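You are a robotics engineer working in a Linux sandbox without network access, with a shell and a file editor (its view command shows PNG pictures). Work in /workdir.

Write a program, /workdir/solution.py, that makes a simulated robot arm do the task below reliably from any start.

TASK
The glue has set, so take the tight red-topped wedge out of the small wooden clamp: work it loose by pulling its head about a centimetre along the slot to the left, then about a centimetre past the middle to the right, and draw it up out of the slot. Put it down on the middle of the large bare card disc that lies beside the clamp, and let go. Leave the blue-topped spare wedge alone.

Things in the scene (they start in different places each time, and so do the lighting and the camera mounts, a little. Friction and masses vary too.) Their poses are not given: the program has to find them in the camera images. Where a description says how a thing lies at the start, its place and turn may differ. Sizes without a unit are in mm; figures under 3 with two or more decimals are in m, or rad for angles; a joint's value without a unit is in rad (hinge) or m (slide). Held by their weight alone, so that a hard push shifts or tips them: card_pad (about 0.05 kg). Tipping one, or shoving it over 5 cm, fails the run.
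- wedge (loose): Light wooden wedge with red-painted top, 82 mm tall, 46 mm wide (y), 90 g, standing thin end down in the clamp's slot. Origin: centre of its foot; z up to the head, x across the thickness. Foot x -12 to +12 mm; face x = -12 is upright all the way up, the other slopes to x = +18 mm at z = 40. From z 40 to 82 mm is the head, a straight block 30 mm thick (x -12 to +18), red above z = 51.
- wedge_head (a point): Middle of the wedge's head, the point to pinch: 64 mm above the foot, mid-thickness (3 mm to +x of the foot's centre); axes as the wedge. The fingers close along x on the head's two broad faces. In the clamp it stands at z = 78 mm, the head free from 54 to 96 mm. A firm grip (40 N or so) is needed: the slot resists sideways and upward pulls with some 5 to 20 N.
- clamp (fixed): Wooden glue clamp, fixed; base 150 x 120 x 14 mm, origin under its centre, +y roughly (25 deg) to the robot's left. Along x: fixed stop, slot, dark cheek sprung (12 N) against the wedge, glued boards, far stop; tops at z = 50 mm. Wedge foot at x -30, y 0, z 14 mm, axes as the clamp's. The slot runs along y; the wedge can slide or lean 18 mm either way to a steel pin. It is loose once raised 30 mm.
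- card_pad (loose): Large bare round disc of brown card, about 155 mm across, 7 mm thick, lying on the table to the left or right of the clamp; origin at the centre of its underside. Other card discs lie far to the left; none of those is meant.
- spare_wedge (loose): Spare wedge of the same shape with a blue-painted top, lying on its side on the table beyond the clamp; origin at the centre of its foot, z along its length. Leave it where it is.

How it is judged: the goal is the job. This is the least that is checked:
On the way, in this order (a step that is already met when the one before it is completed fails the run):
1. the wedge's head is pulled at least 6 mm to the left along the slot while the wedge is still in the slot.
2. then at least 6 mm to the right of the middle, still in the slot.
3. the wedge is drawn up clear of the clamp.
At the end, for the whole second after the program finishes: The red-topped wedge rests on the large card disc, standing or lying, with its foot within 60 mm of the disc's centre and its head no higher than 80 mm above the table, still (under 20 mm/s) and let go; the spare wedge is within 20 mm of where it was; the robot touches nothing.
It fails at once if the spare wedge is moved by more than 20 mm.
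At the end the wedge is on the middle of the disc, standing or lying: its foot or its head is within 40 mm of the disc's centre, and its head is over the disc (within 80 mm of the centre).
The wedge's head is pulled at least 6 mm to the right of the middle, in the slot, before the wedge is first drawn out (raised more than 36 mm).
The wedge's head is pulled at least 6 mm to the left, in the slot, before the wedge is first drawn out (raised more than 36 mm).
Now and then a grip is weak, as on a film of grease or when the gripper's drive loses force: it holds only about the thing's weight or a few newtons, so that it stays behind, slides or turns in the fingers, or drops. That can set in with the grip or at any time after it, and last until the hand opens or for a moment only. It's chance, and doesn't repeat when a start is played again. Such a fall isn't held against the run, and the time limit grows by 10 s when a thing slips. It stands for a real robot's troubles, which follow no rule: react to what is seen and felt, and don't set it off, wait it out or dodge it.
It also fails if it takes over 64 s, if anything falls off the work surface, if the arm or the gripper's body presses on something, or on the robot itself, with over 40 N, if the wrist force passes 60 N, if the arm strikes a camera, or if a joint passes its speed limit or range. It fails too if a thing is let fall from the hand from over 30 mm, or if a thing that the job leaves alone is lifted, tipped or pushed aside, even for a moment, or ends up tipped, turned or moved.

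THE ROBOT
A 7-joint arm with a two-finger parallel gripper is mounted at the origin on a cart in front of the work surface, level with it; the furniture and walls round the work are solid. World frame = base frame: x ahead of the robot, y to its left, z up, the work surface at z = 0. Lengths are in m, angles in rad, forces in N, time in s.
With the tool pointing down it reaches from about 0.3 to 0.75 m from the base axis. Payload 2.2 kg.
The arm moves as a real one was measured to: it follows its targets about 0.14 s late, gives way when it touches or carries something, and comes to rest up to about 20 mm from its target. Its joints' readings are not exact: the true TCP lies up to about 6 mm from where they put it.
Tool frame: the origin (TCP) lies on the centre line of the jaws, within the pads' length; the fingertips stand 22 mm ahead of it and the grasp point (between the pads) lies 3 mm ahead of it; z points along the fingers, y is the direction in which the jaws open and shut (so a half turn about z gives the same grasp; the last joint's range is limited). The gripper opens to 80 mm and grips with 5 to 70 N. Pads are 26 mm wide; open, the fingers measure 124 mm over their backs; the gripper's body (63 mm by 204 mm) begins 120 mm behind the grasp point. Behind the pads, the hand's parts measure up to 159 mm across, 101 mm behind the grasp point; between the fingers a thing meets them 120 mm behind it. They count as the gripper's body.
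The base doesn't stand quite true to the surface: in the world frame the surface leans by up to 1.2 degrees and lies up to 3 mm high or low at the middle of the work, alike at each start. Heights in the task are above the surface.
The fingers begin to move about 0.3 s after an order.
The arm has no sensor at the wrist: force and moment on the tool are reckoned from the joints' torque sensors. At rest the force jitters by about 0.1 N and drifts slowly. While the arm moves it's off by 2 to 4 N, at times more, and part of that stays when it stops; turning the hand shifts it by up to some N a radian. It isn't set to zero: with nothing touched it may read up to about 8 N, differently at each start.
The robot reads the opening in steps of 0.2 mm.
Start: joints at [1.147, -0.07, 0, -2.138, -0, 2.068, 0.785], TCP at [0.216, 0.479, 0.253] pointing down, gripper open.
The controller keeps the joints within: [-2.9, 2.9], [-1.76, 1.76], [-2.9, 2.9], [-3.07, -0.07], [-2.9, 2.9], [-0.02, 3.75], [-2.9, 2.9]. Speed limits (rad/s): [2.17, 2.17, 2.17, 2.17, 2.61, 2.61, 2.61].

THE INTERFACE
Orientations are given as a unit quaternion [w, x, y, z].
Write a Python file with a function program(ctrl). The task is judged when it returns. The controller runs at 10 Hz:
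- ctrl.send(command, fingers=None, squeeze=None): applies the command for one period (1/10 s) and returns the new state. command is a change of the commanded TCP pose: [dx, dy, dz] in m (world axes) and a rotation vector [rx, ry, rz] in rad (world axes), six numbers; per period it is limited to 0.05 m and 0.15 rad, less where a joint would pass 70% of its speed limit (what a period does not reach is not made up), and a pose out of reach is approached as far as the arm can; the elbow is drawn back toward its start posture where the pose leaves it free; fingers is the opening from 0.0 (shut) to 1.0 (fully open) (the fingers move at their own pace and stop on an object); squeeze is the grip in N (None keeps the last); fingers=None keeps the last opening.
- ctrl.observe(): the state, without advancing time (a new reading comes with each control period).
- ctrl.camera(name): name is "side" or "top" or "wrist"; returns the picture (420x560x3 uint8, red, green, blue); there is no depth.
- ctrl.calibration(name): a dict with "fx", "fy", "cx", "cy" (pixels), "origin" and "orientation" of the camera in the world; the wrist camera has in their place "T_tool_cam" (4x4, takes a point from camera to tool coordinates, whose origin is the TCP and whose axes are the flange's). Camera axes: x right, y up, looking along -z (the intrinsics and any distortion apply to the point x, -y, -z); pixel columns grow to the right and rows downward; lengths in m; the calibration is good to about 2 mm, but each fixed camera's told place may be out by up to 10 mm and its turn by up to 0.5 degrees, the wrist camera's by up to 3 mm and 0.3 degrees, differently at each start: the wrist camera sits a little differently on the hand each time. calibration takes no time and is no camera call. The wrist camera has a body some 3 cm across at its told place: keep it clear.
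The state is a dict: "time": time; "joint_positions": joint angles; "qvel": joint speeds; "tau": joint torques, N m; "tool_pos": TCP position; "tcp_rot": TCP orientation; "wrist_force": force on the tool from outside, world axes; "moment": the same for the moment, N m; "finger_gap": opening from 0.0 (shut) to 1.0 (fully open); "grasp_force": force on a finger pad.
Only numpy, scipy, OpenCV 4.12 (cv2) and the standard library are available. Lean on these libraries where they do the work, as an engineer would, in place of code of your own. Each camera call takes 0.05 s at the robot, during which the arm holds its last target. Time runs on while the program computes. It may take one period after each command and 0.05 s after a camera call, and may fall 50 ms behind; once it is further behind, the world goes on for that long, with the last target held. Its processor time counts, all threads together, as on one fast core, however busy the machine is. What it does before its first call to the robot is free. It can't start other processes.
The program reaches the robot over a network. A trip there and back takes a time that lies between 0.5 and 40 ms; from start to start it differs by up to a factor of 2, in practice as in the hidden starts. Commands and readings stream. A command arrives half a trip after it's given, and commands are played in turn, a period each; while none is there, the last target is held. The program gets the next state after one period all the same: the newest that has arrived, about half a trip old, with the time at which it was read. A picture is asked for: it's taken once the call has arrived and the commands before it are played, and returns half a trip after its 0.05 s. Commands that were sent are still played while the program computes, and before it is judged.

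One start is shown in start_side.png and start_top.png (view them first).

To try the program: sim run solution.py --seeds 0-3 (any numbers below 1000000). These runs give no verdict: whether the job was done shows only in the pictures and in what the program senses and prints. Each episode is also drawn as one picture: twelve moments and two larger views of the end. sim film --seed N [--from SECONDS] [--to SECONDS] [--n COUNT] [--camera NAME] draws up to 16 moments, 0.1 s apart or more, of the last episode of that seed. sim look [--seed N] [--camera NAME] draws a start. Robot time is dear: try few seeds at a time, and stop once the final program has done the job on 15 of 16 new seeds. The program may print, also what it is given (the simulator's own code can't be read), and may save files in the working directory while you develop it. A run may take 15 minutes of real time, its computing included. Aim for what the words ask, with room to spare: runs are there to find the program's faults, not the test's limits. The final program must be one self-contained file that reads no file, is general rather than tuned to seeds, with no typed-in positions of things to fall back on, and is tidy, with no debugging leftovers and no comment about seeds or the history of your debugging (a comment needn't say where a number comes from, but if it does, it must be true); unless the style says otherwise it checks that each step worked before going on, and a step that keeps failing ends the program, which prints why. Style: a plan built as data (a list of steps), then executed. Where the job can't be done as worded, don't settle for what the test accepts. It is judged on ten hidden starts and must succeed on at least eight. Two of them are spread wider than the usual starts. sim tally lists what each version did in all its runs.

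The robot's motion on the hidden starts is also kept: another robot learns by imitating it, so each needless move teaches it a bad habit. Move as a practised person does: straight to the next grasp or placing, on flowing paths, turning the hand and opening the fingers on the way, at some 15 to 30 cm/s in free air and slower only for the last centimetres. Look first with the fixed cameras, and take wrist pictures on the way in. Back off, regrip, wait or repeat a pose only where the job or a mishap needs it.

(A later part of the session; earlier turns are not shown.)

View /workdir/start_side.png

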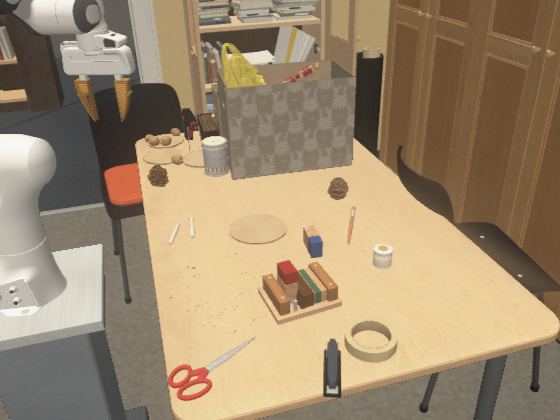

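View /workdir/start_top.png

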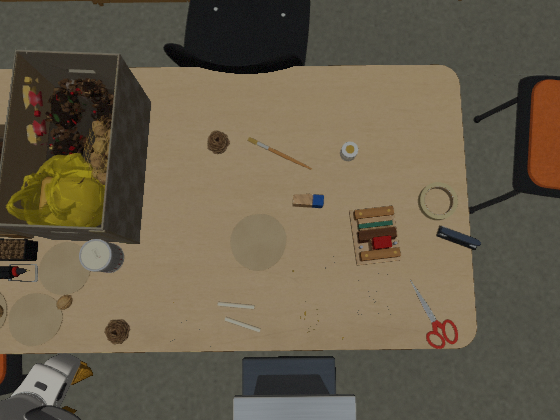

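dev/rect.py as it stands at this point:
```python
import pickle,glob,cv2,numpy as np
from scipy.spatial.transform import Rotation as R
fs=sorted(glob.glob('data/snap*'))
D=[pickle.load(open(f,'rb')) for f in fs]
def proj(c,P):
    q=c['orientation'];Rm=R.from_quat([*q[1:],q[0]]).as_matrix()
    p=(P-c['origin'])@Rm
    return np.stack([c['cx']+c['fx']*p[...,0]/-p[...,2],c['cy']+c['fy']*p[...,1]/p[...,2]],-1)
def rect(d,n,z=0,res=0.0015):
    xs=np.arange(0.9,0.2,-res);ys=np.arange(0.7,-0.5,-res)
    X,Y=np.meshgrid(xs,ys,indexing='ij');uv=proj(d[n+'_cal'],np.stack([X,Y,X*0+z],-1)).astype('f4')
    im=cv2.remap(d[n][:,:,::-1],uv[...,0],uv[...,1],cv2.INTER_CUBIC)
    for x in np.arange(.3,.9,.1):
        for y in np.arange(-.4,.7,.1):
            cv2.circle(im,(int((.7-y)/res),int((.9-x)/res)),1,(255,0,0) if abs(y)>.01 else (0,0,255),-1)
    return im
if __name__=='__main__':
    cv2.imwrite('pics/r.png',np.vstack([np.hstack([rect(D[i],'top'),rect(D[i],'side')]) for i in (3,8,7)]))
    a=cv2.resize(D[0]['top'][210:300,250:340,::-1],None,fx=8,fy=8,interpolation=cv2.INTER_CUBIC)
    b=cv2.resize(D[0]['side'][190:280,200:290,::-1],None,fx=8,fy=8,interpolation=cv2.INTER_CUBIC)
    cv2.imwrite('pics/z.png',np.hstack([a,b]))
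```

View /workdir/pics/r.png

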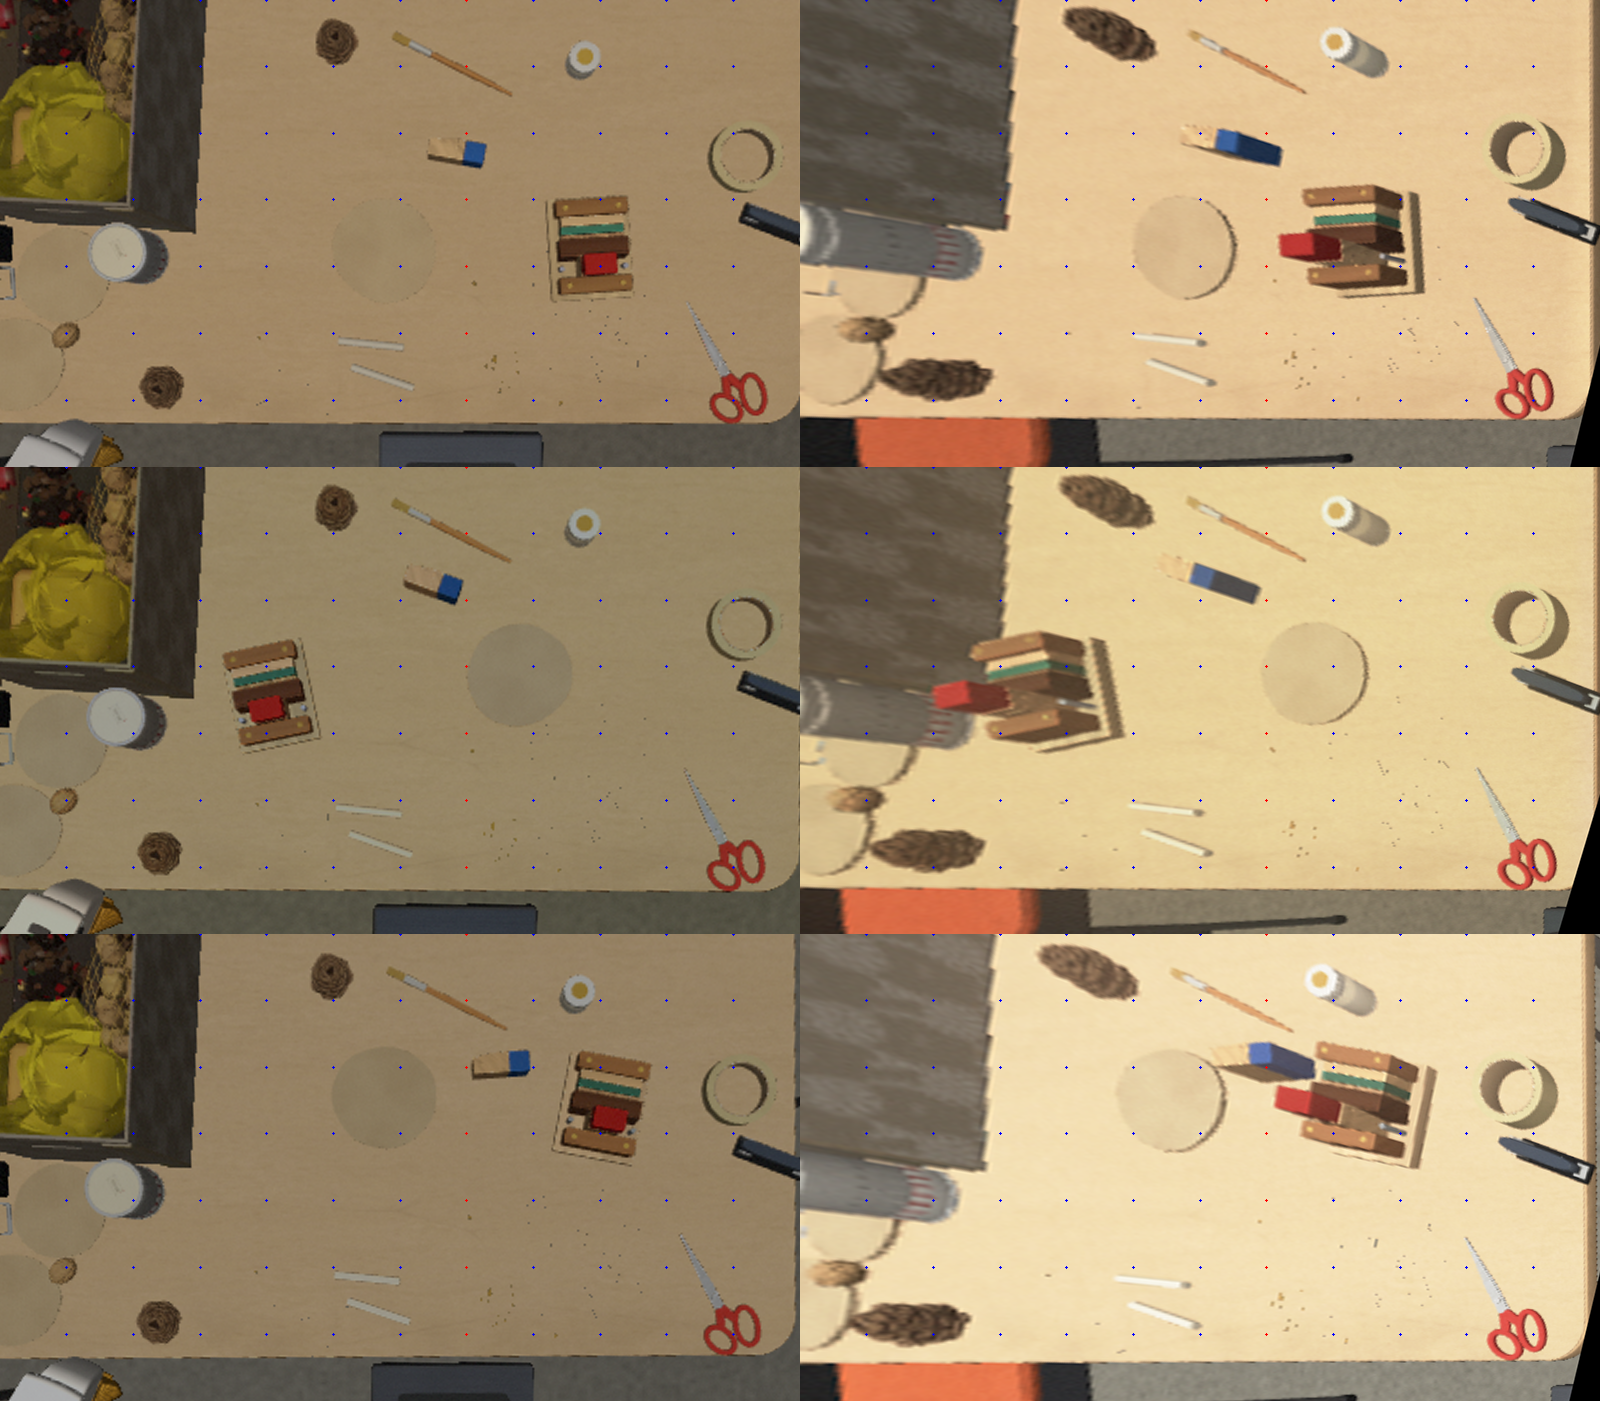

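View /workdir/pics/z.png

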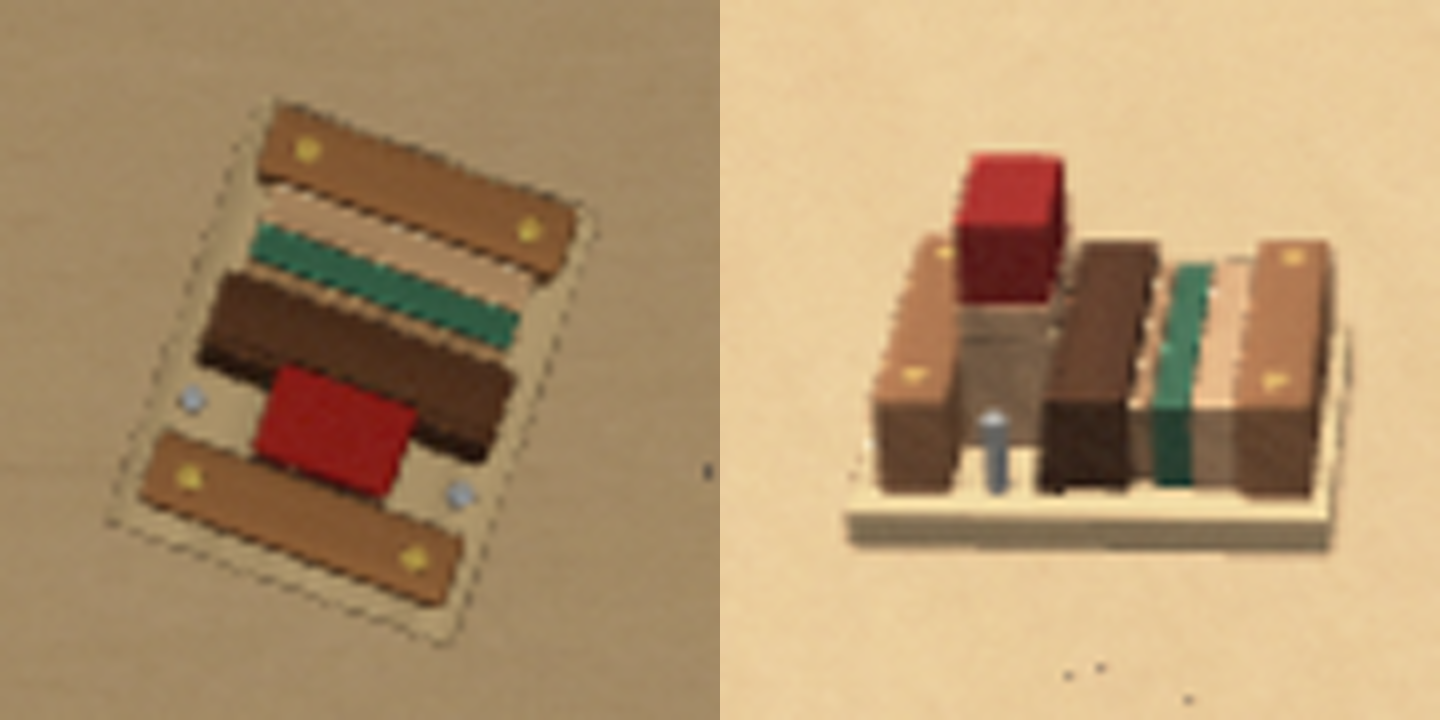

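```bash
cd /workdir; cat > dev/p1.py <<'E'
import sys; sys.path.insert(0,'dev')
from rect import *
import time
def back(c,uv,z):
    q=c['orientation'];Rm=R.from_quat([*q[1:],q[0]]).as_matrix()
    uv=np.atleast_2d(uv)
    d=np.stack([(uv[:,0]-c['cx'])/c['fx'],-(uv[:,1]-c['cy'])/c['fy'],-np.ones(len(uv))],-1)@Rm.T
    return c['origin']+d*((z-c['origin'][2])/d[:,2])[:,None]
for i,d in enumerate(D):
    for n in ('top','side'):
        im=d[n]; hsv=cv2.cvtColor(im,cv2.COLOR_RGB2HSV)
        m=(((hsv[...,0]<5)|(hsv[...,0]>170))&(hsv[...,1]>110)).astype('u1')
        k,l,st,ce=cv2.connectedComponentsWithStats(m)
        o=[]
        for j in range(1,k):
            p=back(d[n+'_cal'],ce[j],.09 if n=='top' else .081)[0]
            if st[j,4]>60 and abs(p[1])<.42 and .35<p[0]<.8:o.append((p.round(3),st[j,4],np.median(im[l==j],0)))
        print(i,n,o)
    im=d['top']; hsv=cv2.cvtColor(im,cv2.COLOR_RGB2HSV)
    m=((hsv[...,0]>55)&(hsv[...,0]<95)&(hsv[...,1]>70)).astype('u1')
    k,l,st,ce=cv2.connectedComponentsWithStats(m)
    for j in range(1,k):
        if st[j,4]>40:
            P=back(d['top_cal'],np.argwhere(l==j)[:,::-1],.046)[:,:2]
            w,v=np.linalg.eigh(np.cov(P.T)); print('   green',P.mean(0).round(3),np.sqrt(12*w).round(3),np.degrees(np.arctan(v[1,0]/v[0,0])).round(1),np.median(im[l==j],0))
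d=D[0]
# box top corners: triangulate
def ray(c,uv):
    q=c['orientation'];Rm=R.from_quat([*q[1:],q[0]]).as_matrix()
    v=Rm@np.array([(uv[0]-c['cx'])/c['fx'],-(uv[1]-c['cy'])/c['fy'],-1]);return c['origin'],v/np.linalg.norm(v)
def tri(a,b):
    A=0;B=0
    for o,v in (ray(d['top_cal'],a),ray(d['side_cal'],b)):
        M=np.eye(3)-np.outer(v,v);A=A+M;B=B+M@o
    return np.linalg.solve(A,B)
print(tri((116,228),(223,93)),tri((133,48),(353,75)),tri((104,254),(213,143)))
E
python3 dev/p1.py; time sim look --seed 20 --camera top
```

```text
0 top [(array([0.499, 0.039, 0.09 ]), np.int32(220), array([134.,  27.,  21.]))]
0 side [(array([0.49 , 0.037, 0.081]), np.int32(216), array([96.5, 31. , 29. ]))]
   green [0.548 0.021] [0.011 0.087] -19.8 [50. 91. 66.]
1 top [(array([ 0.482, -0.046,  0.09 ]), np.int32(218), array([109.,  22.,  17.]))]
1 side [(array([ 0.493, -0.067,  0.081]), np.int32(286), array([110.,  34.,  30.]))]
   green [ 0.532 -0.03 ] [0.011 0.089] 18.1 [50. 97. 72.]
2 top [(array([0.592, 0.221, 0.09 ]), np.int32(221), array([137.,  27.,  21.]))]
2 side [(array([0.589, 0.237, 0.081]), np.int32(159), array([133.,  42.,  38.]))]
   green [0.642 0.205] [0.011 0.091] -16.3 [46. 88. 68.]
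3 top [(array([ 0.5  , -0.181,  0.09 ]), np.int32(229), array([144.,  30.,  24.]))]
3 side [(array([ 0.504, -0.176,  0.081]), np.int32(318), array([114. ,  40.5,  35. ]))]
   green [ 0.552 -0.179] [0.011 0.089] 3.6 [ 58. 104.  81.]
4 top [(array([0.55 , 0.222, 0.09 ]), np.int32(231), array([129.,  24.,  20.]))]
4 side [(array([0.553, 0.219, 0.081]), np.int32(123), array([204.,  75.,  65.]))]
   green [0.599 0.205] [0.011 0.088] -17.0 [45. 84. 66.]
5 top [(array([ 0.563, -0.229,  0.09 ]), np.int32(230), array([104. ,  19.5,  17. ]))]
5 side [(array([ 0.565, -0.217,  0.081]), np.int32(326), array([145.,  44.,  41.]))]
   green [ 0.615 -0.236] [0.011 0.091] -8.7 [46. 92. 75.]
6 top [(array([0.487, 0.179, 0.09 ]), np.int32(171), array([112.,  40.,  30.]))]
6 side [(array([0.499, 0.196, 0.081]), np.int32(162), array([84.5, 26. , 24. ]))]
   green [0.538 0.173] [0.009 0.087] -4.7 [61. 87. 69.]
7 top [(array([ 0.61 , -0.193,  0.09 ]), np.int32(243), array([122.,  22.,  18.]))]
7 side [(array([ 0.606, -0.178,  0.081]), np.int32(277), array([180.,  66.,  57.]))]
   green [ 0.662 -0.202] [0.011 0.091] -10.3 [42. 78. 63.]
8 top [(array([0.528, 0.287, 0.09 ]), np.int32(236), array([129.,  26.,  22.]))]
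8 side [(array([0.533, 0.304, 0.081]), np.int32(72), array([192.,  73.,  61.]))]
   green [0.58  0.296] [0.011 0.09 ] 11.4 [43. 85. 71.]
9 top [(array([0.484, 0.26 , 0.09 ]), np.int32(110), array([127.,  46.,  33.]))]
9 side []
   green [0.535 0.246] [0.009 0.087] -14.3 [ 70. 102.  77.]
10 top [(array([ 0.583, -0.181,  0.09 ]), np.int32(233), array([116.,  21.,  17.]))]
10 side [(array([ 0.572, -0.159,  0.081]), np.int32(147), array([199.,  81.,  69.]))]
   green [ 0.634 -0.171] [0.011 0.09 ] 11.3 [44. 84. 70.]
11 top [(array([0.481, 0.282, 0.09 ]), np.int32(232), array([123.,  23.,  19.]))]
11 side [(array([0.494, 0.313, 0.081]), np.int32(103), array([173.,  72.,  61.]))]
   green [0.53  0.264] [0.011 0.091] -19.1 [44. 85. 66.]
[0.55316316 0.41969746 0.28663658] [0.95032925 0.39535998 0.31109153] [0.51741031 0.50023147 0.10279212]
picture: /workdir/pics/look_4.png

real	0m1.582s
user	0m0.023s
sys	0m0.004s
```

```bash
cd /workdir; cat > dev/rec.py <<'E'
import pickle,time,numpy as np
class Rec:
    def __init__(s,c): s.c=c; s.log=[]; s.cal={n:c.calibration(n) for n in('top','side','wrist')}
    def send(s,cmd,fingers=None,squeeze=None):
        st=s.c.send(cmd,fingers=fingers,squeeze=squeeze); s.log.append(('send',np.array(cmd),fingers,squeeze,st)); return st
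    def observe(s):
        st=s.c.observe(); s.log.append(('obs',st)); return st
    def camera(s,n):
        im=s.c.camera(n); s.log.append(('cam',n,im,s.c.observe())); return im
    def calibration(s,n): return s.c.calibration(n)
    def save(s,tag):
        f='/workdir/data/%s_%d.pkl'%(tag,int(abs(s.cal['top']['origin'][0])*1e6)); pickle.dump((s.cal,s.log),open(f,'wb')); print('saved',f)
E
cat > dev/e1.py <<'E'
import sys; sys.path.insert(0,'/workdir/dev')
from rec import Rec
import numpy as np
from scipy.spatial.transform import Rotation as R
def program(c0):
    c=Rec(c0); s=c.observe(); q=s['tcp_rot']
    cur=[s['tool_pos'].copy(),R.from_quat([*q[1:],q[0]])]
    def go(p,r,T,cams=(),**k):
        p0,r0=cur; n=int(T*10); dv=(r*r0.inv()).as_rotvec()
        for i in range(1,n+1):
            u=i/n; w=u*u*(3-2*u); pp=p0+(np.array(p)-p0)*w; rr=R.from_rotvec(dv*w)*r0
            c.send([*(pp-cur[0]),*(rr*cur[1].inv()).as_rotvec()],**k); cur[:]=pp,rr
            if i in cams: c.camera('wrist')
    a=np.radians(-19.8); y=np.array([np.cos(a),np.sin(a),0]); z=np.array([0,0,-1.]); r=R.from_matrix(np.stack([np.cross(y,z),y,z],1))
    go([.497,.039,.18],r,2.6,cams=(18,22,26))
    go(cur[0],r,1.2,cams=(2,6,12))
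    go([.497,.039,.135],r,.6,cams=(4,))
    go(cur[0],r,1.0,cams=(10,))
    for d in ([.005,0,0],[.005,0,0],[-.005,0,0],[-.005,0,0],[0,.005,0],[0,.005,0],[0,-.005,0],[0,-.005,0]):
        go(cur[0]+d,r,.1); go(cur[0],r,.5)
    go(cur[0],r,1.2,fingers=0.375,cams=(12,))
    c.save('e1')
E
sim run dev/e1.py --seeds 0; cat > dev/show.py <<'E'
import pickle,sys,numpy as np,cv2
from scipy.spatial.transform import Rotation as R
np.set_printoptions(precision=1,suppress=True,linewidth=200,floatmode='fixed')
cal,log=pickle.load(open(sys.argv[1],'rb'))
Q=lambda q:R.from_quat([*q[1:],q[0]])
s=[e for e in log if e[0]=='obs'][0][1]; p=s['tool_pos'].copy(); r=Q(s['tcp_rot']); ims=[]
t0=float(sys.argv[2]) if len(sys.argv)>2 else 0; t1=float(sys.argv[3]) if len(sys.argv)>3 else 99
for e in log:
    if e[0]=='send':
        p=p+e[1][:3]; r=R.from_rotvec(e[1][3:])*r; s=e[4]
        if t0<=s['time']<=t1: print('%.2f'%s['time'],'p',s['tool_pos']*1e3,'cmd-p',(p-s['tool_pos'])*1e3,'rot',np.degrees((r*Q(s['tcp_rot']).inv()).as_rotvec()),'F',s['wrist_force'],'gap %.1f gf %.1f'%(s['finger_gap']*80,s['grasp_force']))
    elif e[0]=='cam' and t0<=e[3]['time']<=t1:
        print('   cam',e[1],'%.3f'%e[3]['time'],e[3]['tool_pos']*1e3)
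        if e[1]=='wrist': ims.append(e[2][:,:,::-1].copy()); cv2.putText(ims[-1],'%.2f'%e[3]['time'],(5,20),0,.6,(255,255,255),2)
ims=ims[:12]
while len(ims)%3: ims.append(ims[0]*0)
if ims: cv2.imwrite('pics/w.png',np.vstack([np.hstack(ims[i:i+3]) for i in range(0,len(ims),3)]))
E
python3 dev/show.py data/e1_*
```

View /workdir/pics/w.png

```text
seed 0: ran (13.3 s)
  peaks (forces smoothed over 0.04 s; joint_speed as a share of its limit): {'wrist_N': 1.54, 'joint_speed': 0.25}
  printed:
    saved /workdir/data/e1_422713.pkl
seed 0 drawn, picture: /workdir/pics/film_13_0.png
1 run
0.09 p [215.7 478.2 252.6] cmd-p [ 1.2 -1.9 -0.3] rot [ 0.0 -0.0  0.0] F [ 1.8  2.0 -3.2] gap 80.0 gf 0.0
0.19 p [215.9 477.8 252.4] cmd-p [ 4.6 -7.1 -0.9] rot [ 0.0 -0.0  0.1] F [ 1.2  2.4 -2.8] gap 80.0 gf 0.0
0.29 p [217.4 475.8 251.0] cmd-p [  8.7 -13.8  -1.0] rot [ 0.2 -0.1  0.4] F [ 0.7  1.2 -3.6] gap 80.0 gf 0.0
0.39 p [221.8 470.9 248.0] cmd-p [ 11.9 -20.7  -0.0] rot [ 0.5 -0.3  0.6] F [ 0.4  2.8 -2.7] gap 80.0 gf 0.0
0.49 p [229.2 462.3 244.3] cmd-p [ 13.7 -26.6   1.3] rot [ 0.9 -0.5  0.7] F [ 0.2  3.7 -4.5] gap 80.0 gf 0.0
0.59 p [239.2 450.5 241.0] cmd-p [ 14.6 -31.7   1.8] rot [ 1.1 -0.8  0.9] F [ 0.8  4.2 -5.8] gap 80.0 gf 0.0
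0.69 p [250.5 435.5 238.2] cmd-p [ 15.4 -35.7   1.5] rot [ 1.1 -1.0  1.0] F [-0.2  3.9 -4.2] gap 80.0 gf 0.0
0.79 p [262.8 417.7 235.7] cmd-p [ 16.4 -38.7   0.5] rot [ 1.0 -1.2  1.1] F [ 0.8  4.4 -3.6] gap 80.0 gf 0.0
0.89 p [276.3 397.3 233.2] cmd-p [ 17.2 -40.6  -0.6] rot [ 0.9 -1.3  1.2] F [ 0.8  3.6 -5.2] gap 80.0 gf 0.0
0.99 p [290.8 374.9 230.2] cmd-p [ 17.8 -41.7  -1.6] rot [ 0.9 -1.3  1.3] F [ 2.2  3.9 -4.4] gap 80.0 gf 0.0
1.09 p [305.8 351.1 226.8] cmd-p [ 18.4 -42.2  -2.2] rot [ 0.8 -1.3  1.3] F [ 0.7  2.8 -3.9] gap 80.0 gf 0.0
1.19 p [321.3 326.1 223.0] cmd-p [ 18.8 -42.3  -2.5] rot [ 0.8 -1.3  1.3] F [ 1.2  3.9 -4.0] gap 80.0 gf 0.0
1.29 p [337.1 300.5 218.9] cmd-p [ 19.2 -41.9  -2.6] rot [ 0.7 -1.3  1.3] F [-0.3  2.1 -3.3] gap 80.0 gf 0.0
1.39 p [353.0 274.6 214.8] cmd-p [ 19.5 -41.3  -2.6] rot [ 0.6 -1.3  1.4] F [ 1.0  4.2 -5.7] gap 80.0 gf 0.0
1.49 p [368.8 248.6 210.6] cmd-p [ 19.7 -40.3  -2.6] rot [ 0.5 -1.3  1.4] F [ 1.3  2.9 -4.3] gap 80.0 gf 0.0
1.59 p [384.1 223.0 206.7] cmd-p [ 20.1 -39.0  -2.8] rot [ 0.3 -1.2  1.4] F [ 1.2  4.0 -4.0] gap 80.0 gf 0.0
1.69 p [398.2 197.8 204.1] cmd-p [ 21.1 -37.4  -4.0] rot [ 0.0 -1.1  1.3] F [-0.0  2.6 -4.5] gap 80.0 gf 0.0
1.79 p [411.0 173.7 202.6] cmd-p [ 22.5 -35.5  -6.2] rot [-0.4 -1.0  1.3] F [ 1.0  3.2 -4.2] gap 80.0 gf 0.0
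   cam wrist 1.858 [418.9 158.4 201.5]
1.96 p [427.2 140.3 199.2] cmd-p [ 19.6 -23.0  -6.2] rot [-0.9 -0.7  1.3] F [ 1.5  3.2 -3.9] gap 80.0 gf 0.0
2.06 p [434.1 126.3 196.2] cmd-p [ 24.9 -28.0  -6.3] rot [-1.0 -0.6  1.1] F [ 0.2  3.2 -4.5] gap 80.0 gf 0.0
2.16 p [443.0 110.3 192.8] cmd-p [ 26.8 -28.8  -5.8] rot [-0.9 -0.4  0.9] F [ 0.7  4.1 -4.6] gap 80.0 gf 0.0
2.26 p [453.6  91.9 189.8] cmd-p [ 25.5 -24.9  -5.2] rot [-0.6 -0.2  0.7] F [-0.3  3.0 -3.7] gap 80.0 gf 0.0
   cam wrist 2.325 [460.7  79.6 188.0]
2.42 p [468.9  65.5 185.6] cmd-p [ 17.8 -10.3  -2.9] rot [ 0.3 -0.1  0.5] F [ 0.5  2.2 -3.9] gap 80.0 gf 0.0
2.52 p [475.0  56.9 183.7] cmd-p [ 17.3 -10.5  -2.5] rot [ 0.5 -0.1  0.4] F [ 0.8  2.5 -3.7] gap 80.0 gf 0.0
2.62 p [480.6  49.2 182.2] cmd-p [15.2 -8.3 -1.9] rot [ 0.5 -0.1  0.3] F [ 1.0  2.8 -4.3] gap 80.0 gf 0.0
2.73 p [485.4  41.8 180.9] cmd-p [11.6 -2.8 -0.9] rot [ 0.6 -0.2  0.3] F [ 0.3  2.4 -5.1] gap 80.0 gf 0.0
   cam wrist 2.792 [487.7  37.9 180.1]
2.89 p [489.7  34.8 179.4] cmd-p [7.3 4.2 0.6] rot [ 0.7 -0.3  0.3] F [ 0.8  2.0 -3.9] gap 80.0 gf 0.0
2.99 p [490.4  34.8 179.1] cmd-p [6.6 4.2 0.9] rot [ 0.8 -0.3  0.3] F [ 1.0  2.9 -4.1] gap 80.0 gf 0.0
   cam wrist 3.058 [490.5  35.6 179.2]
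3.16 p [490.5  36.5 179.3] cmd-p [6.5 2.5 0.7] rot [ 0.8 -0.3  0.2] F [ 1.9  2.2 -5.0] gap 80.0 gf 0.0
3.26 p [490.5  36.8 179.5] cmd-p [6.5 2.2 0.5] rot [ 0.8 -0.2  0.2] F [ 2.0  2.3 -4.3] gap 80.0 gf 0.0
3.36 p [490.5  36.8 179.7] cmd-p [6.5 2.2 0.3] rot [ 0.8 -0.2  0.2] F [ 1.5  1.9 -4.3] gap 80.0 gf 0.0
3.46 p [490.6  36.7 179.9] cmd-p [6.4 2.3 0.1] rot [ 0.8 -0.2  0.2] F [ 1.2  2.3 -3.9] gap 80.0 gf 0.0
   cam wrist 3.525 [490.6  36.6 180.0]
3.62 p [490.6  36.3 180.0] cmd-p [6.4 2.7 0.0] rot [ 0.8 -0.2  0.3] F [ 1.0  2.3 -4.4] gap 80.0 gf 0.0
3.73 p [490.6  36.3 179.9] cmd-p [6.4 2.7 0.1] rot [ 0.8 -0.2  0.3] F [ 0.8  2.3 -4.5] gap 80.0 gf 0.0
3.83 p [490.6  36.4 179.9] cmd-p [6.4 2.6 0.1] rot [ 0.8 -0.2  0.3] F [ 0.8  2.2 -4.5] gap 80.0 gf 0.0
3.92 p [490.6  36.4 179.9] cmd-p [6.4 2.6 0.1] rot [ 0.9 -0.2  0.3] F [ 0.8  2.3 -4.5] gap 80.0 gf 0.0
4.03 p [490.6  36.4 179.8] cmd-p [6.4 2.6 0.2] rot [ 0.9 -0.2  0.3] F [ 0.8  2.4 -4.3] gap 80.0 gf 0.0
4.12 p [490.6  36.3 179.8] cmd-p [6.4 2.7 0.2] rot [ 0.9 -0.2  0.3] F [ 0.9  2.4 -4.2] gap 80.0 gf 0.0
   cam wrist 4.192 [490.5  36.3 179.8]
4.29 p [490.5  36.2 179.7] cmd-p [ 6.5  2.8 -3.0] rot [ 0.9 -0.2  0.3] F [ 1.0  2.6 -4.4] gap 80.0 gf 0.0
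4.39 p [490.9  36.3 178.8] cmd-p [  6.1   2.7 -10.5] rot [ 0.9 -0.2  0.3] F [ 0.3  2.3 -4.5] gap 80.0 gf 0.0
4.49 p [492.4  36.6 175.6] cmd-p [  4.6   2.4 -18.1] rot [ 0.8 -0.1  0.3] F [ 1.0  2.3 -2.6] gap 80.0 gf 0.0
4.59 p [494.1  36.9 168.5] cmd-p [  2.9   2.1 -21.8] rot [ 0.8 -0.1  0.2] F [ 0.5  2.4 -2.7] gap 80.0 gf 0.0
   cam wrist 4.658 [494.8  36.9 161.6]
4.76 p [494.9  36.5 151.4] cmd-p [  2.1   2.5 -13.1] rot [ 1.0 -0.3  0.2] F [ 1.4  2.0 -5.0] gap 80.0 gf 0.0
4.86 p [495.2  36.4 143.3] cmd-p [ 1.8  2.6 -8.3] rot [ 1.0 -0.4  0.2] F [ 0.6  1.8 -4.4] gap 80.0 gf 0.0
4.96 p [495.5  36.4 137.5] cmd-p [ 1.5  2.6 -2.5] rot [ 1.1 -0.5  0.2] F [ 0.0  3.0 -5.0] gap 80.0 gf 0.0
5.06 p [495.6  36.2 134.9] cmd-p [1.4 2.8 0.1] rot [ 1.2 -0.6  0.2] F [ 0.8  2.4 -4.2] gap 80.0 gf 0.0
5.16 p [495.7  36.2 134.5] cmd-p [1.3 2.8 0.5] rot [ 1.2 -0.6  0.2] F [-0.1  2.1 -3.5] gap 80.0 gf 0.0
5.26 p [495.8  36.1 134.5] cmd-p [1.2 2.9 0.5] rot [ 1.1 -0.6  0.2] F [ 0.1  1.9 -3.1] gap 80.0 gf 0.0
5.36 p [495.8  36.0 134.5] cmd-p [1.2 3.0 0.5] rot [ 1.1 -0.6  0.2] F [ 0.1  2.2 -3.2] gap 80.0 gf 0.0
5.46 p [495.8  36.0 134.5] cmd-p [1.2 3.0 0.5] rot [ 1.1 -0.6  0.2] F [ 0.1  1.8 -3.4] gap 80.0 gf 0.0
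5.56 p [495.8  36.1 134.5] cmd-p [1.2 2.9 0.5] rot [ 1.1 -0.6  0.2] F [ 0.3  2.0 -3.4] gap 80.0 gf 0.0
5.66 p [495.8  36.1 134.5] cmd-p [1.2 2.9 0.5] rot [ 1.1 -0.6  0.2] F [ 0.3  2.0 -3.5] gap 80.0 gf 0.0
5.76 p [495.8  36.1 134.5] cmd-p [1.2 2.9 0.5] rot [ 1.1 -0.6  0.2] F [ 0.3  2.0 -3.6] gap 80.0 gf 0.0
5.86 p [495.8  36.2 134.5] cmd-p [1.2 2.8 0.5] rot [ 1.1 -0.6  0.2] F [ 0.3  2.3 -3.5] gap 80.0 gf 0.0
   cam wrist 5.925 [495.8  36.2 134.5]
6.03 p [495.9  36.1 134.5] cmd-p [6.1 2.9 0.5] rot [ 1.1 -0.6  0.2] F [ 0.2  2.3 -3.5] gap 80.0 gf 0.0
6.12 p [496.3  36.1 134.6] cmd-p [5.7 2.9 0.4] rot [ 1.1 -0.5  0.2] F [ 0.3  2.5 -4.2] gap 80.0 gf 0.0
6.22 p [496.5  36.0 134.7] cmd-p [5.5 3.0 0.3] rot [ 1.0 -0.4  0.2] F [ 0.5  2.3 -4.5] gap 80.0 gf 0.0
6.33 p [496.6  36.0 134.7] cmd-p [5.4 3.0 0.3] rot [ 1.0 -0.4  0.2] F [ 0.6  2.3 -4.3] gap 80.0 gf 0.0
6.42 p [496.6  36.0 134.7] cmd-p [5.4 3.0 0.3] rot [ 1.0 -0.4  0.2] F [ 0.5  2.5 -4.4] gap 80.0 gf 0.0
6.53 p [496.6  36.0 134.7] cmd-p [5.4 3.0 0.3] rot [ 1.0 -0.4  0.2] F [ 0.5  2.5 -4.4] gap 80.0 gf 0.0
6.62 p [496.7  36.0 134.7] cmd-p [10.3  3.0  0.3] rot [ 1.0 -0.4  0.2] F [ 0.1  2.6 -4.1] gap 80.0 gf 0.0
6.72 p [497.8  36.0 135.2] cmd-p [ 9.2  3.0 -0.2] rot [ 1.0 -0.3  0.2] F [ 0.9  3.2 -4.5] gap 80.0 gf 0.0
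6.83 p [499.3  35.9 135.5] cmd-p [ 7.7  3.1 -0.5] rot [ 1.0 -0.3  0.2] F [-0.1  3.2 -4.6] gap 80.0 gf 0.0
6.92 p [500.1  35.8 135.4] cmd-p [ 6.9  3.2 -0.4] rot [ 1.0 -0.2  0.2] F [-0.4  3.8 -4.5] gap 80.0 gf 0.0
7.03 p [500.4  35.8 135.2] cmd-p [ 6.6  3.2 -0.2] rot [ 1.0 -0.3  0.2] F [-0.5  3.2 -4.9] gap 80.0 gf 0.0
7.12 p [500.4  35.9 135.0] cmd-p [6.6 3.1 0.0] rot [ 1.0 -0.3  0.2] F [-0.8  3.3 -4.4] gap 80.0 gf 0.0
7.22 p [500.4  36.0 134.9] cmd-p [1.6 3.0 0.1] rot [ 1.0 -0.3  0.2] F [-0.6  3.5 -4.3] gap 80.0 gf 0.0
7.33 p [500.4  36.1 134.9] cmd-p [1.6 2.9 0.1] rot [ 1.0 -0.3  0.2] F [-0.2  3.2 -4.5] gap 80.0 gf 0.0
7.42 p [500.4  36.3 134.9] cmd-p [1.6 2.7 0.1] rot [ 1.0 -0.3  0.2] F [-0.3  3.0 -4.8] gap 80.0 gf 0.0
7.53 p [500.4  36.4 134.9] cmd-p [1.6 2.6 0.1] rot [ 1.0 -0.3  0.2] F [ 0.1  2.9 -4.7] gap 80.0 gf 0.0
7.62 p [500.4  36.4 134.9] cmd-p [1.6 2.6 0.1] rot [ 1.0 -0.3  0.2] F [ 0.1  3.1 -4.9] gap 80.0 gf 0.0
7.72 p [500.4  36.4 134.9] cmd-p [1.6 2.6 0.1] rot [ 1.0 -0.3  0.2] F [ 0.1  3.0 -4.6] gap 80.0 gf 0.0
7.83 p [500.4  36.4 134.9] cmd-p [-3.4  2.6  0.1] rot [ 1.0 -0.3  0.2] F [ 0.3  3.0 -4.7] gap 80.0 gf 0.0
7.92 p [500.0  36.5 134.6] cmd-p [-3.0  2.5  0.4] rot [ 1.0 -0.3  0.2] F [ 0.9  3.0 -4.8] gap 80.0 gf 0.0
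8.03 p [499.2  36.6 134.0] cmd-p [-2.2  2.4  1.0] rot [ 1.0 -0.4  0.2] F [ 0.8  2.8 -4.2] gap 80.0 gf 0.0
8.12 p [498.8  36.7 133.7] cmd-p [-1.8  2.3  1.3] rot [ 1.0 -0.5  0.1] F [ 1.2  3.3 -4.0] gap 80.0 gf 0.0
8.22 p [498.8  36.7 133.6] cmd-p [-1.8  2.3  1.4] rot [ 1.0 -0.5  0.1] F [ 1.3  2.9 -3.9] gap 80.0 gf 0.0
8.32 p [498.8  36.7 133.6] cmd-p [-1.8  2.3  1.4] rot [ 1.0 -0.5  0.2] F [ 1.2  2.7 -3.8] gap 80.0 gf 0.0
8.43 p [498.8  36.9 133.6] cmd-p [-1.8  7.1  1.4] rot [ 1.0 -0.5  0.1] F [ 1.3  2.6 -3.8] gap 80.0 gf 0.0
8.53 p [498.6  38.6 133.6] cmd-p [-1.6  5.4  1.4] rot [ 1.0 -0.5 -0.1] F [ 1.3  2.3 -4.1] gap 80.0 gf 0.0
8.62 p [498.5  40.7 133.6] cmd-p [-1.5  3.3  1.4] rot [ 0.9 -0.5 -0.3] F [ 0.9  1.9 -4.5] gap 80.0 gf 0.0
8.72 p [498.4  41.7 133.6] cmd-p [-1.4  2.3  1.4] rot [ 0.9 -0.5 -0.4] F [ 0.9  2.2 -4.0] gap 80.0 gf 0.0
8.82 p [498.4  41.7 133.6] cmd-p [-1.4  2.3  1.4] rot [ 0.9 -0.5 -0.4] F [ 0.8  2.3 -4.2] gap 80.0 gf 0.0
8.93 p [498.4  41.4 133.6] cmd-p [-1.4  2.6  1.4] rot [ 0.9 -0.5 -0.4] F [ 0.9  2.3 -3.8] gap 80.0 gf 0.0
9.03 p [498.4  41.3 133.6] cmd-p [-1.4  7.7  1.4] rot [ 0.9 -0.5 -0.4] F [ 0.5  1.5 -4.1] gap 80.0 gf 0.0
9.12 p [498.3  43.0 133.6] cmd-p [-1.3  6.0  1.4] rot [ 0.9 -0.5 -0.6] F [ 0.4  1.9 -3.7] gap 80.0 gf 0.0
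9.22 p [498.1  45.1 133.6] cmd-p [-1.1  3.9  1.4] rot [ 0.9 -0.5 -0.8] F [ 0.1  1.6 -3.2] gap 80.0 gf 0.0
9.32 p [498.0  46.1 133.6] cmd-p [-1.0  2.9  1.4] rot [ 0.9 -0.5 -0.9] F [ 0.6  2.2 -2.9] gap 80.0 gf 0.0
9.43 p [498.0  46.2 133.6] cmd-p [-1.0  2.8  1.4] rot [ 0.9 -0.5 -0.9] F [ 0.9  2.0 -3.2] gap 80.0 gf 0.0
9.53 p [498.0  46.0 133.6] cmd-p [-1.0  3.0  1.4] rot [ 0.9 -0.5 -0.9] F [ 1.4  1.9 -3.5] gap 80.0 gf 0.0
9.62 p [498.0  45.6 133.6] cmd-p [-1.0 -1.6  1.4] rot [ 0.9 -0.5 -0.8] F [ 1.1  2.4 -3.2] gap 80.0 gf 0.0
9.72 p [498.2  43.9 133.6] cmd-p [-1.2  0.1  1.4] rot [ 0.9 -0.5 -0.6] F [ 1.0  1.3 -3.8] gap 80.0 gf 0.0
9.82 p [498.3  41.9 133.6] cmd-p [-1.3  2.1  1.4] rot [ 0.9 -0.5 -0.4] F [ 1.3  1.6 -3.3] gap 80.0 gf 0.0
9.93 p [498.4  40.9 133.6] cmd-p [-1.4  3.1  1.4] rot [ 0.9 -0.5 -0.3] F [ 1.3  1.7 -2.4] gap 80.0 gf 0.0
10.03 p [498.4  40.8 133.6] cmd-p [-1.4  3.2  1.4] rot [ 0.9 -0.5 -0.3] F [ 0.7  1.6 -2.9] gap 80.0 gf 0.0
10.12 p [498.4  41.1 133.6] cmd-p [-1.4  2.9  1.4] rot [ 0.9 -0.5 -0.3] F [ 1.2  2.4 -2.4] gap 80.0 gf 0.0
10.22 p [498.4  41.2 133.6] cmd-p [-1.4 -2.2  1.4] rot [ 0.9 -0.5 -0.3] F [ 1.2  2.3 -2.4] gap 80.0 gf 0.0
10.32 p [498.5  39.7 133.6] cmd-p [-1.5 -0.7  1.4] rot [ 0.9 -0.5 -0.1] F [ 1.2  2.4 -2.2] gap 80.0 gf 0.0
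10.43 p [498.7  37.7 133.6] cmd-p [-1.7  1.3  1.4] rot [ 0.9 -0.5  0.1] F [ 1.3  2.8 -2.9] gap 80.0 gf 0.0
10.53 p [498.8  36.6 133.6] cmd-p [-1.8  2.4  1.4] rot [ 0.9 -0.5  0.2] F [ 0.7  3.4 -3.6] gap 80.0 gf 0.0
10.62 p [498.8  36.4 133.6] cmd-p [-1.8  2.6  1.4] rot [ 0.9 -0.5  0.2] F [ 0.7  3.5 -3.3] gap 80.0 gf 0.0
10.72 p [498.8  36.6 133.6] cmd-p [-1.8  2.4  1.4] rot [ 0.9 -0.5  0.2] F [ 0.7  3.2 -3.2] gap 80.0 gf 0.0
10.82 p [498.7  36.9 133.6] cmd-p [-1.7  2.1  1.4] rot [ 0.9 -0.5  0.2] F [ 0.7  3.2 -3.0] gap 80.0 gf 0.0
10.93 p [498.7  37.0 133.6] cmd-p [-1.7  2.0  1.4] rot [ 0.9 -0.5  0.2] F [ 0.5  3.5 -3.2] gap 80.0 gf 0.0
11.03 p [498.7  37.0 133.6] cmd-p [-1.7  2.0  1.4] rot [ 0.9 -0.5  0.2] F [ 0.6  3.6 -3.0] gap 80.0 gf 0.0
11.12 p [498.7  37.0 133.6] cmd-p [-1.7  2.0  1.4] rot [ 0.9 -0.5  0.2] F [ 0.6  3.3 -3.3] gap 75.4 gf 0.0
11.22 p [498.7  36.9 133.6] cmd-p [-1.7  2.1  1.4] rot [ 0.9 -0.5  0.2] F [ 0.6  3.3 -3.2] gap 66.0 gf 0.0
11.32 p [498.7  36.9 133.6] cmd-p [-1.7  2.1  1.4] rot [ 0.9 -0.5  0.2] F [ 0.3  3.4 -3.4] gap 56.1 gf 0.0
11.43 p [498.7  36.9 133.6] cmd-p [-1.7  2.1  1.4] rot [ 0.9 -0.5  0.2] F [ 0.5  3.3 -3.3] gap 46.2 gf 0.0
11.53 p [498.7  36.9 133.6] cmd-p [-1.7  2.1  1.4] rot [ 0.9 -0.5  0.2] F [ 0.4  3.3 -3.3] gap 36.3 gf 0.0
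11.62 p [498.7  37.0 133.6] cmd-p [-1.7  2.0  1.4] rot [ 0.9 -0.5  0.2] F [ 0.3  3.4 -3.2] gap 30.8 gf 0.0
11.72 p [498.7  37.0 133.6] cmd-p [-1.7  2.0  1.4] rot [ 0.9 -0.5  0.2] F [ 0.4  3.4 -3.3] gap 30.1 gf 0.0
11.82 p [498.7  37.0 133.6] cmd-p [-1.7  2.0  1.4] rot [ 0.9 -0.5  0.2] F [ 0.7  3.4 -3.1] gap 30.1 gf 0.0
11.93 p [498.7  37.0 133.6] cmd-p [-1.7  2.0  1.4] rot [ 0.9 -0.5  0.2] F [ 0.2  3.3 -3.3] gap 30.1 gf 0.0
   cam wrist 11.992 [498.7  37.0 133.6]
```

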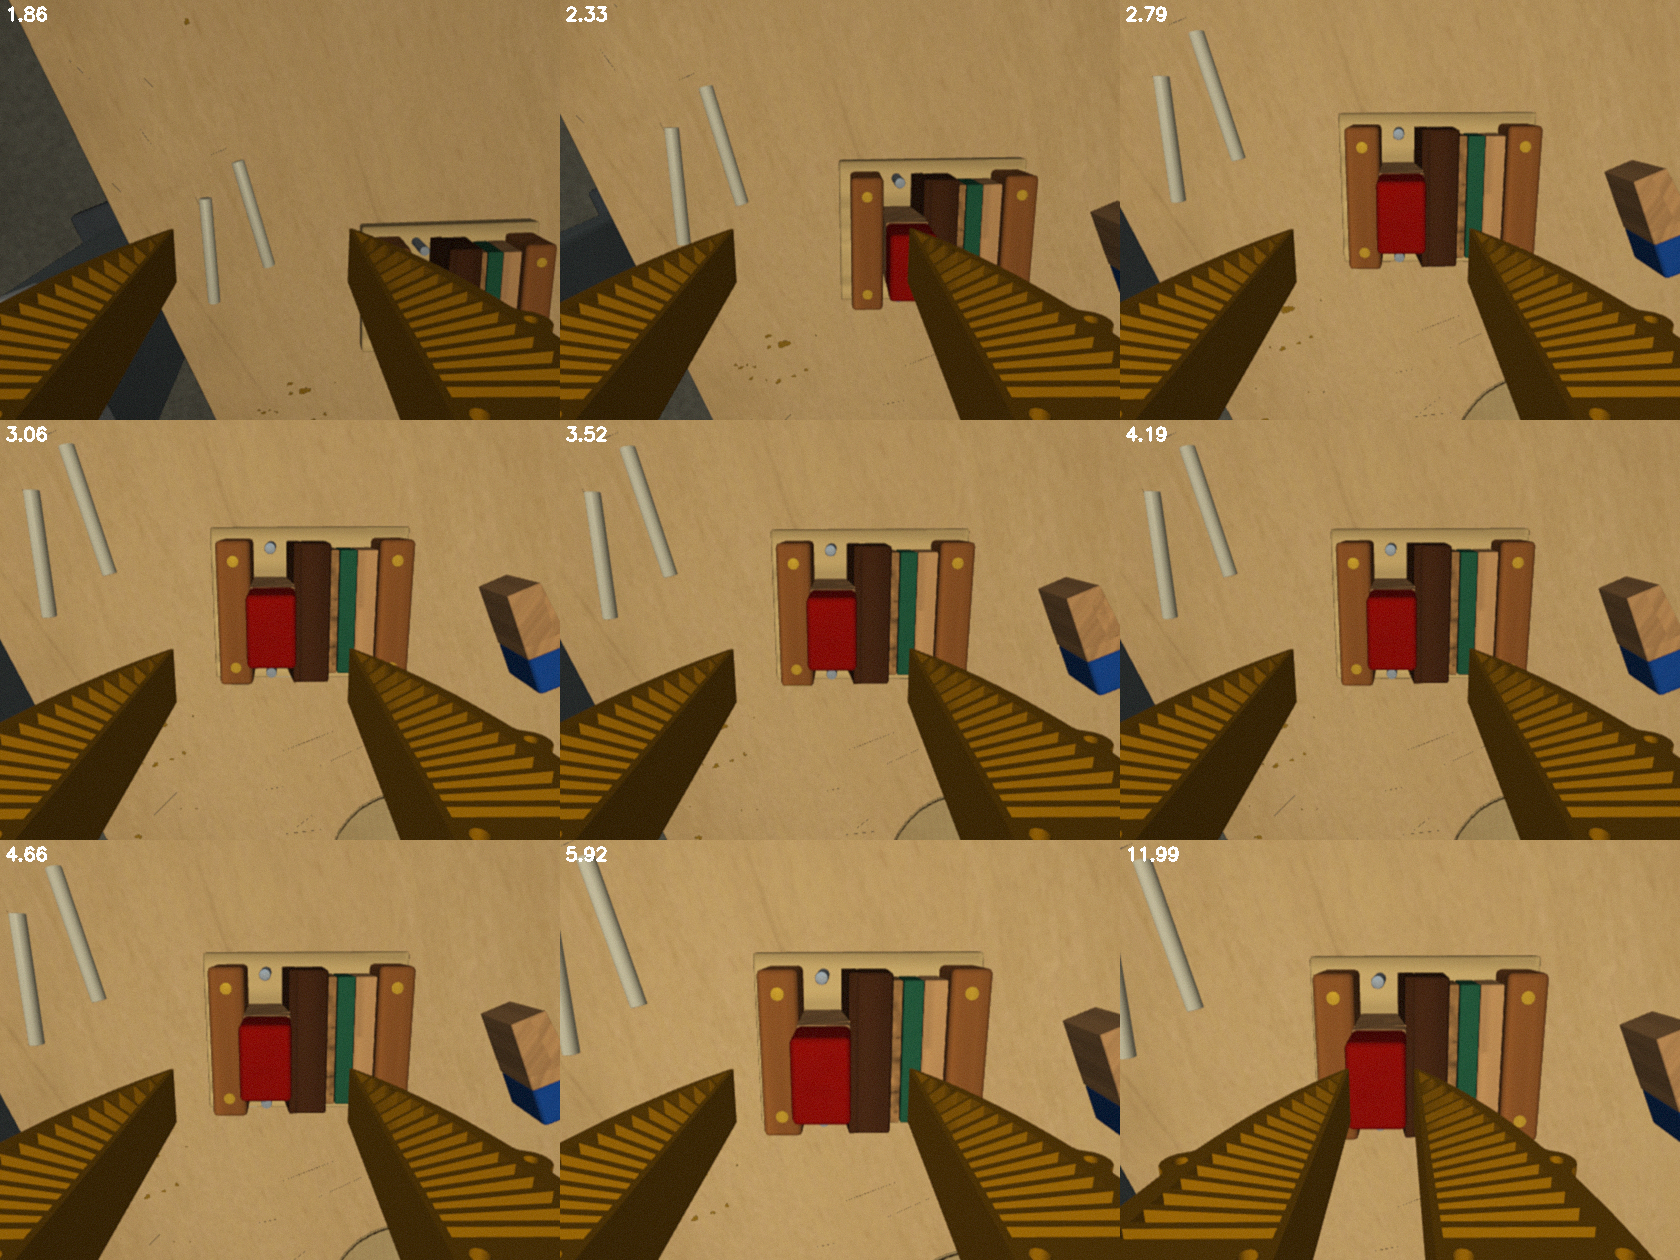

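```bash
cd /workdir; cat > dev/p2.py <<'E'
import sys; sys.path.insert(0,'dev')
from rect import *
import time
cv2.setNumThreads(1)
res=.003
xs=np.arange(.22,.88,res);ys=np.arange(-.55,.62,res)
G=np.stack([*np.meshgrid(xs,ys,indexing='ij'),np.full((len(xs),len(ys)),.007)],-1)
def score(d,n,rad=.0775,eps=1.5):
    uv=proj(d[n+'_cal'],G).astype('f4')
    im=cv2.remap(d[n],uv[...,0],uv[...,1],cv2.INTER_LINEAR).astype('f4')
    im=cv2.GaussianBlur(im,(0,0),.9)
    gx=cv2.Sobel(im,-1,0,1)/8;gy=cv2.Sobel(im,-1,1,0)/8
    a=(gx*gx).sum(2);b=(gy*gy).sum(2);c=(gx*gy).sum(2);nn=a+b+eps**2
    k=np.arange(-30,31)*res;X,Y=np.meshgrid(k,k,indexing='ij');r=np.hypot(X,Y);t=np.arctan2(Y,X)
    w=np.exp(-.5*((r-rad)/.003)**2);w/=w.sum()
    return cv2.filter2D((a-b)/nn,-1,w*np.cos(2*t))+cv2.filter2D(2*c/nn,-1,w*np.sin(2*t))
for i,d in enumerate(D):
    o=[];t=time.process_time()
    for n in('top','side'):
        s=score(d,n);k=np.unravel_index(s.argmax(),s.shape);m=s.copy();m[np.hypot(*(G[...,:2]-G[k][:2]).transpose(2,0,1))<.03]=0;m[:,ys>.48]=0
        o.append((G[k][:2].round(3),'%.2f next %.2f'%(s.max(),m.max()),[round(float(score(d,n,r)[k]),2) for r in(.074,.081)]))
    print(i,o,(time.process_time()-t)/3)
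E
python3 dev/p2.py
python3 - <<'E'
import pickle,glob,cv2,numpy as np
cal,log=pickle.load(open(glob.glob('/workdir/data/e1_*')[0],'rb'))
ims=[e[2] for e in log if e[0]=='cam']
im=ims[7]; cv2.imwrite('/workdir/pics/z.png',cv2.resize(im[150:310,190:330,::-1],None,fx=6,fy=6,interpolation=cv2.INTER_NEAREST))
print(im[240,226:236],im[240,286:296],im[178:203,260],im[280:290,250])
E
```

View /workdir/pics/z.png

```text
0 [(array([ 0.535, -0.238]), '0.61 next 0.36', [0.39, 0.59]), (array([ 0.526, -0.241]), '0.79 next 0.42', [0.62, 0.79])] 0.05997153566666665
1 [(array([0.52, 0.32]), '0.75 next 0.37', [0.63, 0.59]), (array([0.529, 0.287]), '0.73 next 0.45', [0.56, 0.75])] 0.02861193766666666
2 [(array([ 0.637, -0.073]), '0.76 next 0.35', [0.58, 0.67]), (array([ 0.64 , -0.061]), '0.71 next 0.43', [0.6, 0.67])] 0.027862034000000053
3 [(array([0.673, 0.611]), '0.45 next 0.42', [0.41, 0.42]), (array([0.529, 0.11 ]), '0.80 next 0.49', [0.68, 0.75])] 0.026929567000000043
4 [(array([ 0.553, -0.115]), '0.78 next 0.36', [0.69, 0.59]), (array([ 0.559, -0.127]), '0.81 next 0.45', [0.75, 0.74])] 0.029305228000000055
5 [(array([0.634, 0.119]), '0.75 next 0.36', [0.66, 0.56]), (array([0.637, 0.128]), '0.75 next 0.46', [0.65, 0.75])] 0.02824782766666667
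6 [(array([ 0.541, -0.121]), '0.73 next 0.38', [0.58, 0.62]), (array([ 0.553, -0.103]), '0.83 next 0.47', [0.75, 0.77])] 0.026523776666666683
7 [(array([0.655, 0.125]), '0.78 next 0.36', [0.66, 0.61]), (array([0.649, 0.134]), '0.75 next 0.45', [0.72, 0.7])] 0.028076527666666646
8 [(array([ 0.589, -0.079]), '0.75 next 0.36', [0.62, 0.62]), (array([ 0.589, -0.082]), '0.80 next 0.45', [0.64, 0.81])] 0.028287861000000063
9 [(array([ 0.484, -0.07 ]), '0.73 next 0.36', [0.59, 0.58]), (array([ 0.481, -0.055]), '0.72 next 0.46', [0.63, 0.7])] 0.027036110333333346
10 [(array([0.619, 0.095]), '0.77 next 0.37', [0.63, 0.61]), (array([0.598, 0.089]), '0.74 next 0.46', [0.55, 0.8])] 0.02937199800000001
11 [(array([ 0.508, -0.01 ]), '0.66 next 0.35', [0.53, 0.53]), (array([0.523, 0.002]), '0.64 next 0.43', [0.56, 0.63])] 0.028063683999999995
[[141  82  40]
 [141  85  41]
 [140  79  38]
 [135  85  36]
 [113  60  24]
 [103  30  10]
 [111  11   9]
 [123   8   6]
 [129  12  13]
 [132   5   2]] [[129   7   8]
 [132  22  19]
 [112   2   0]
 [ 99   8   8]
 [ 72  10   5]
 [ 65  35  14]
 [ 64  38  22]
 [ 64  33  11]
 [ 65  35  15]
 [ 71  38  26]] [[ 87  66  38]
 [ 77  58  34]
 [ 86  64  41]
 [ 86  60  34]
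 [ 87  66  38]
 [ 88  59  33]
 [106  71  42]
 [134  96  59]
 [ 96  53  25]
 [ 68  20  15]
 [ 56   0   0]
 [ 67   8  12]
 [ 70  15   7]
 [ 65   4  11]
 [ 69  10   8]
 [ 64   0   0]
 [ 72   7  15]
 [ 68   1   0]
 [ 67  11  11]
 [ 87  16  18]
 [105   7  10]
 [122  17   5]
 [133  15  10]
 [137  19  10]
 [141  19  19]] [[140  19  15]
 [138  16  11]
 [130  17  13]
 [118  21  14]
 [140  80  46]
 [175 138  87]
 [188 154  95]
 [186 152  92]
 [185 153  95]
 [190 154  98]]
```

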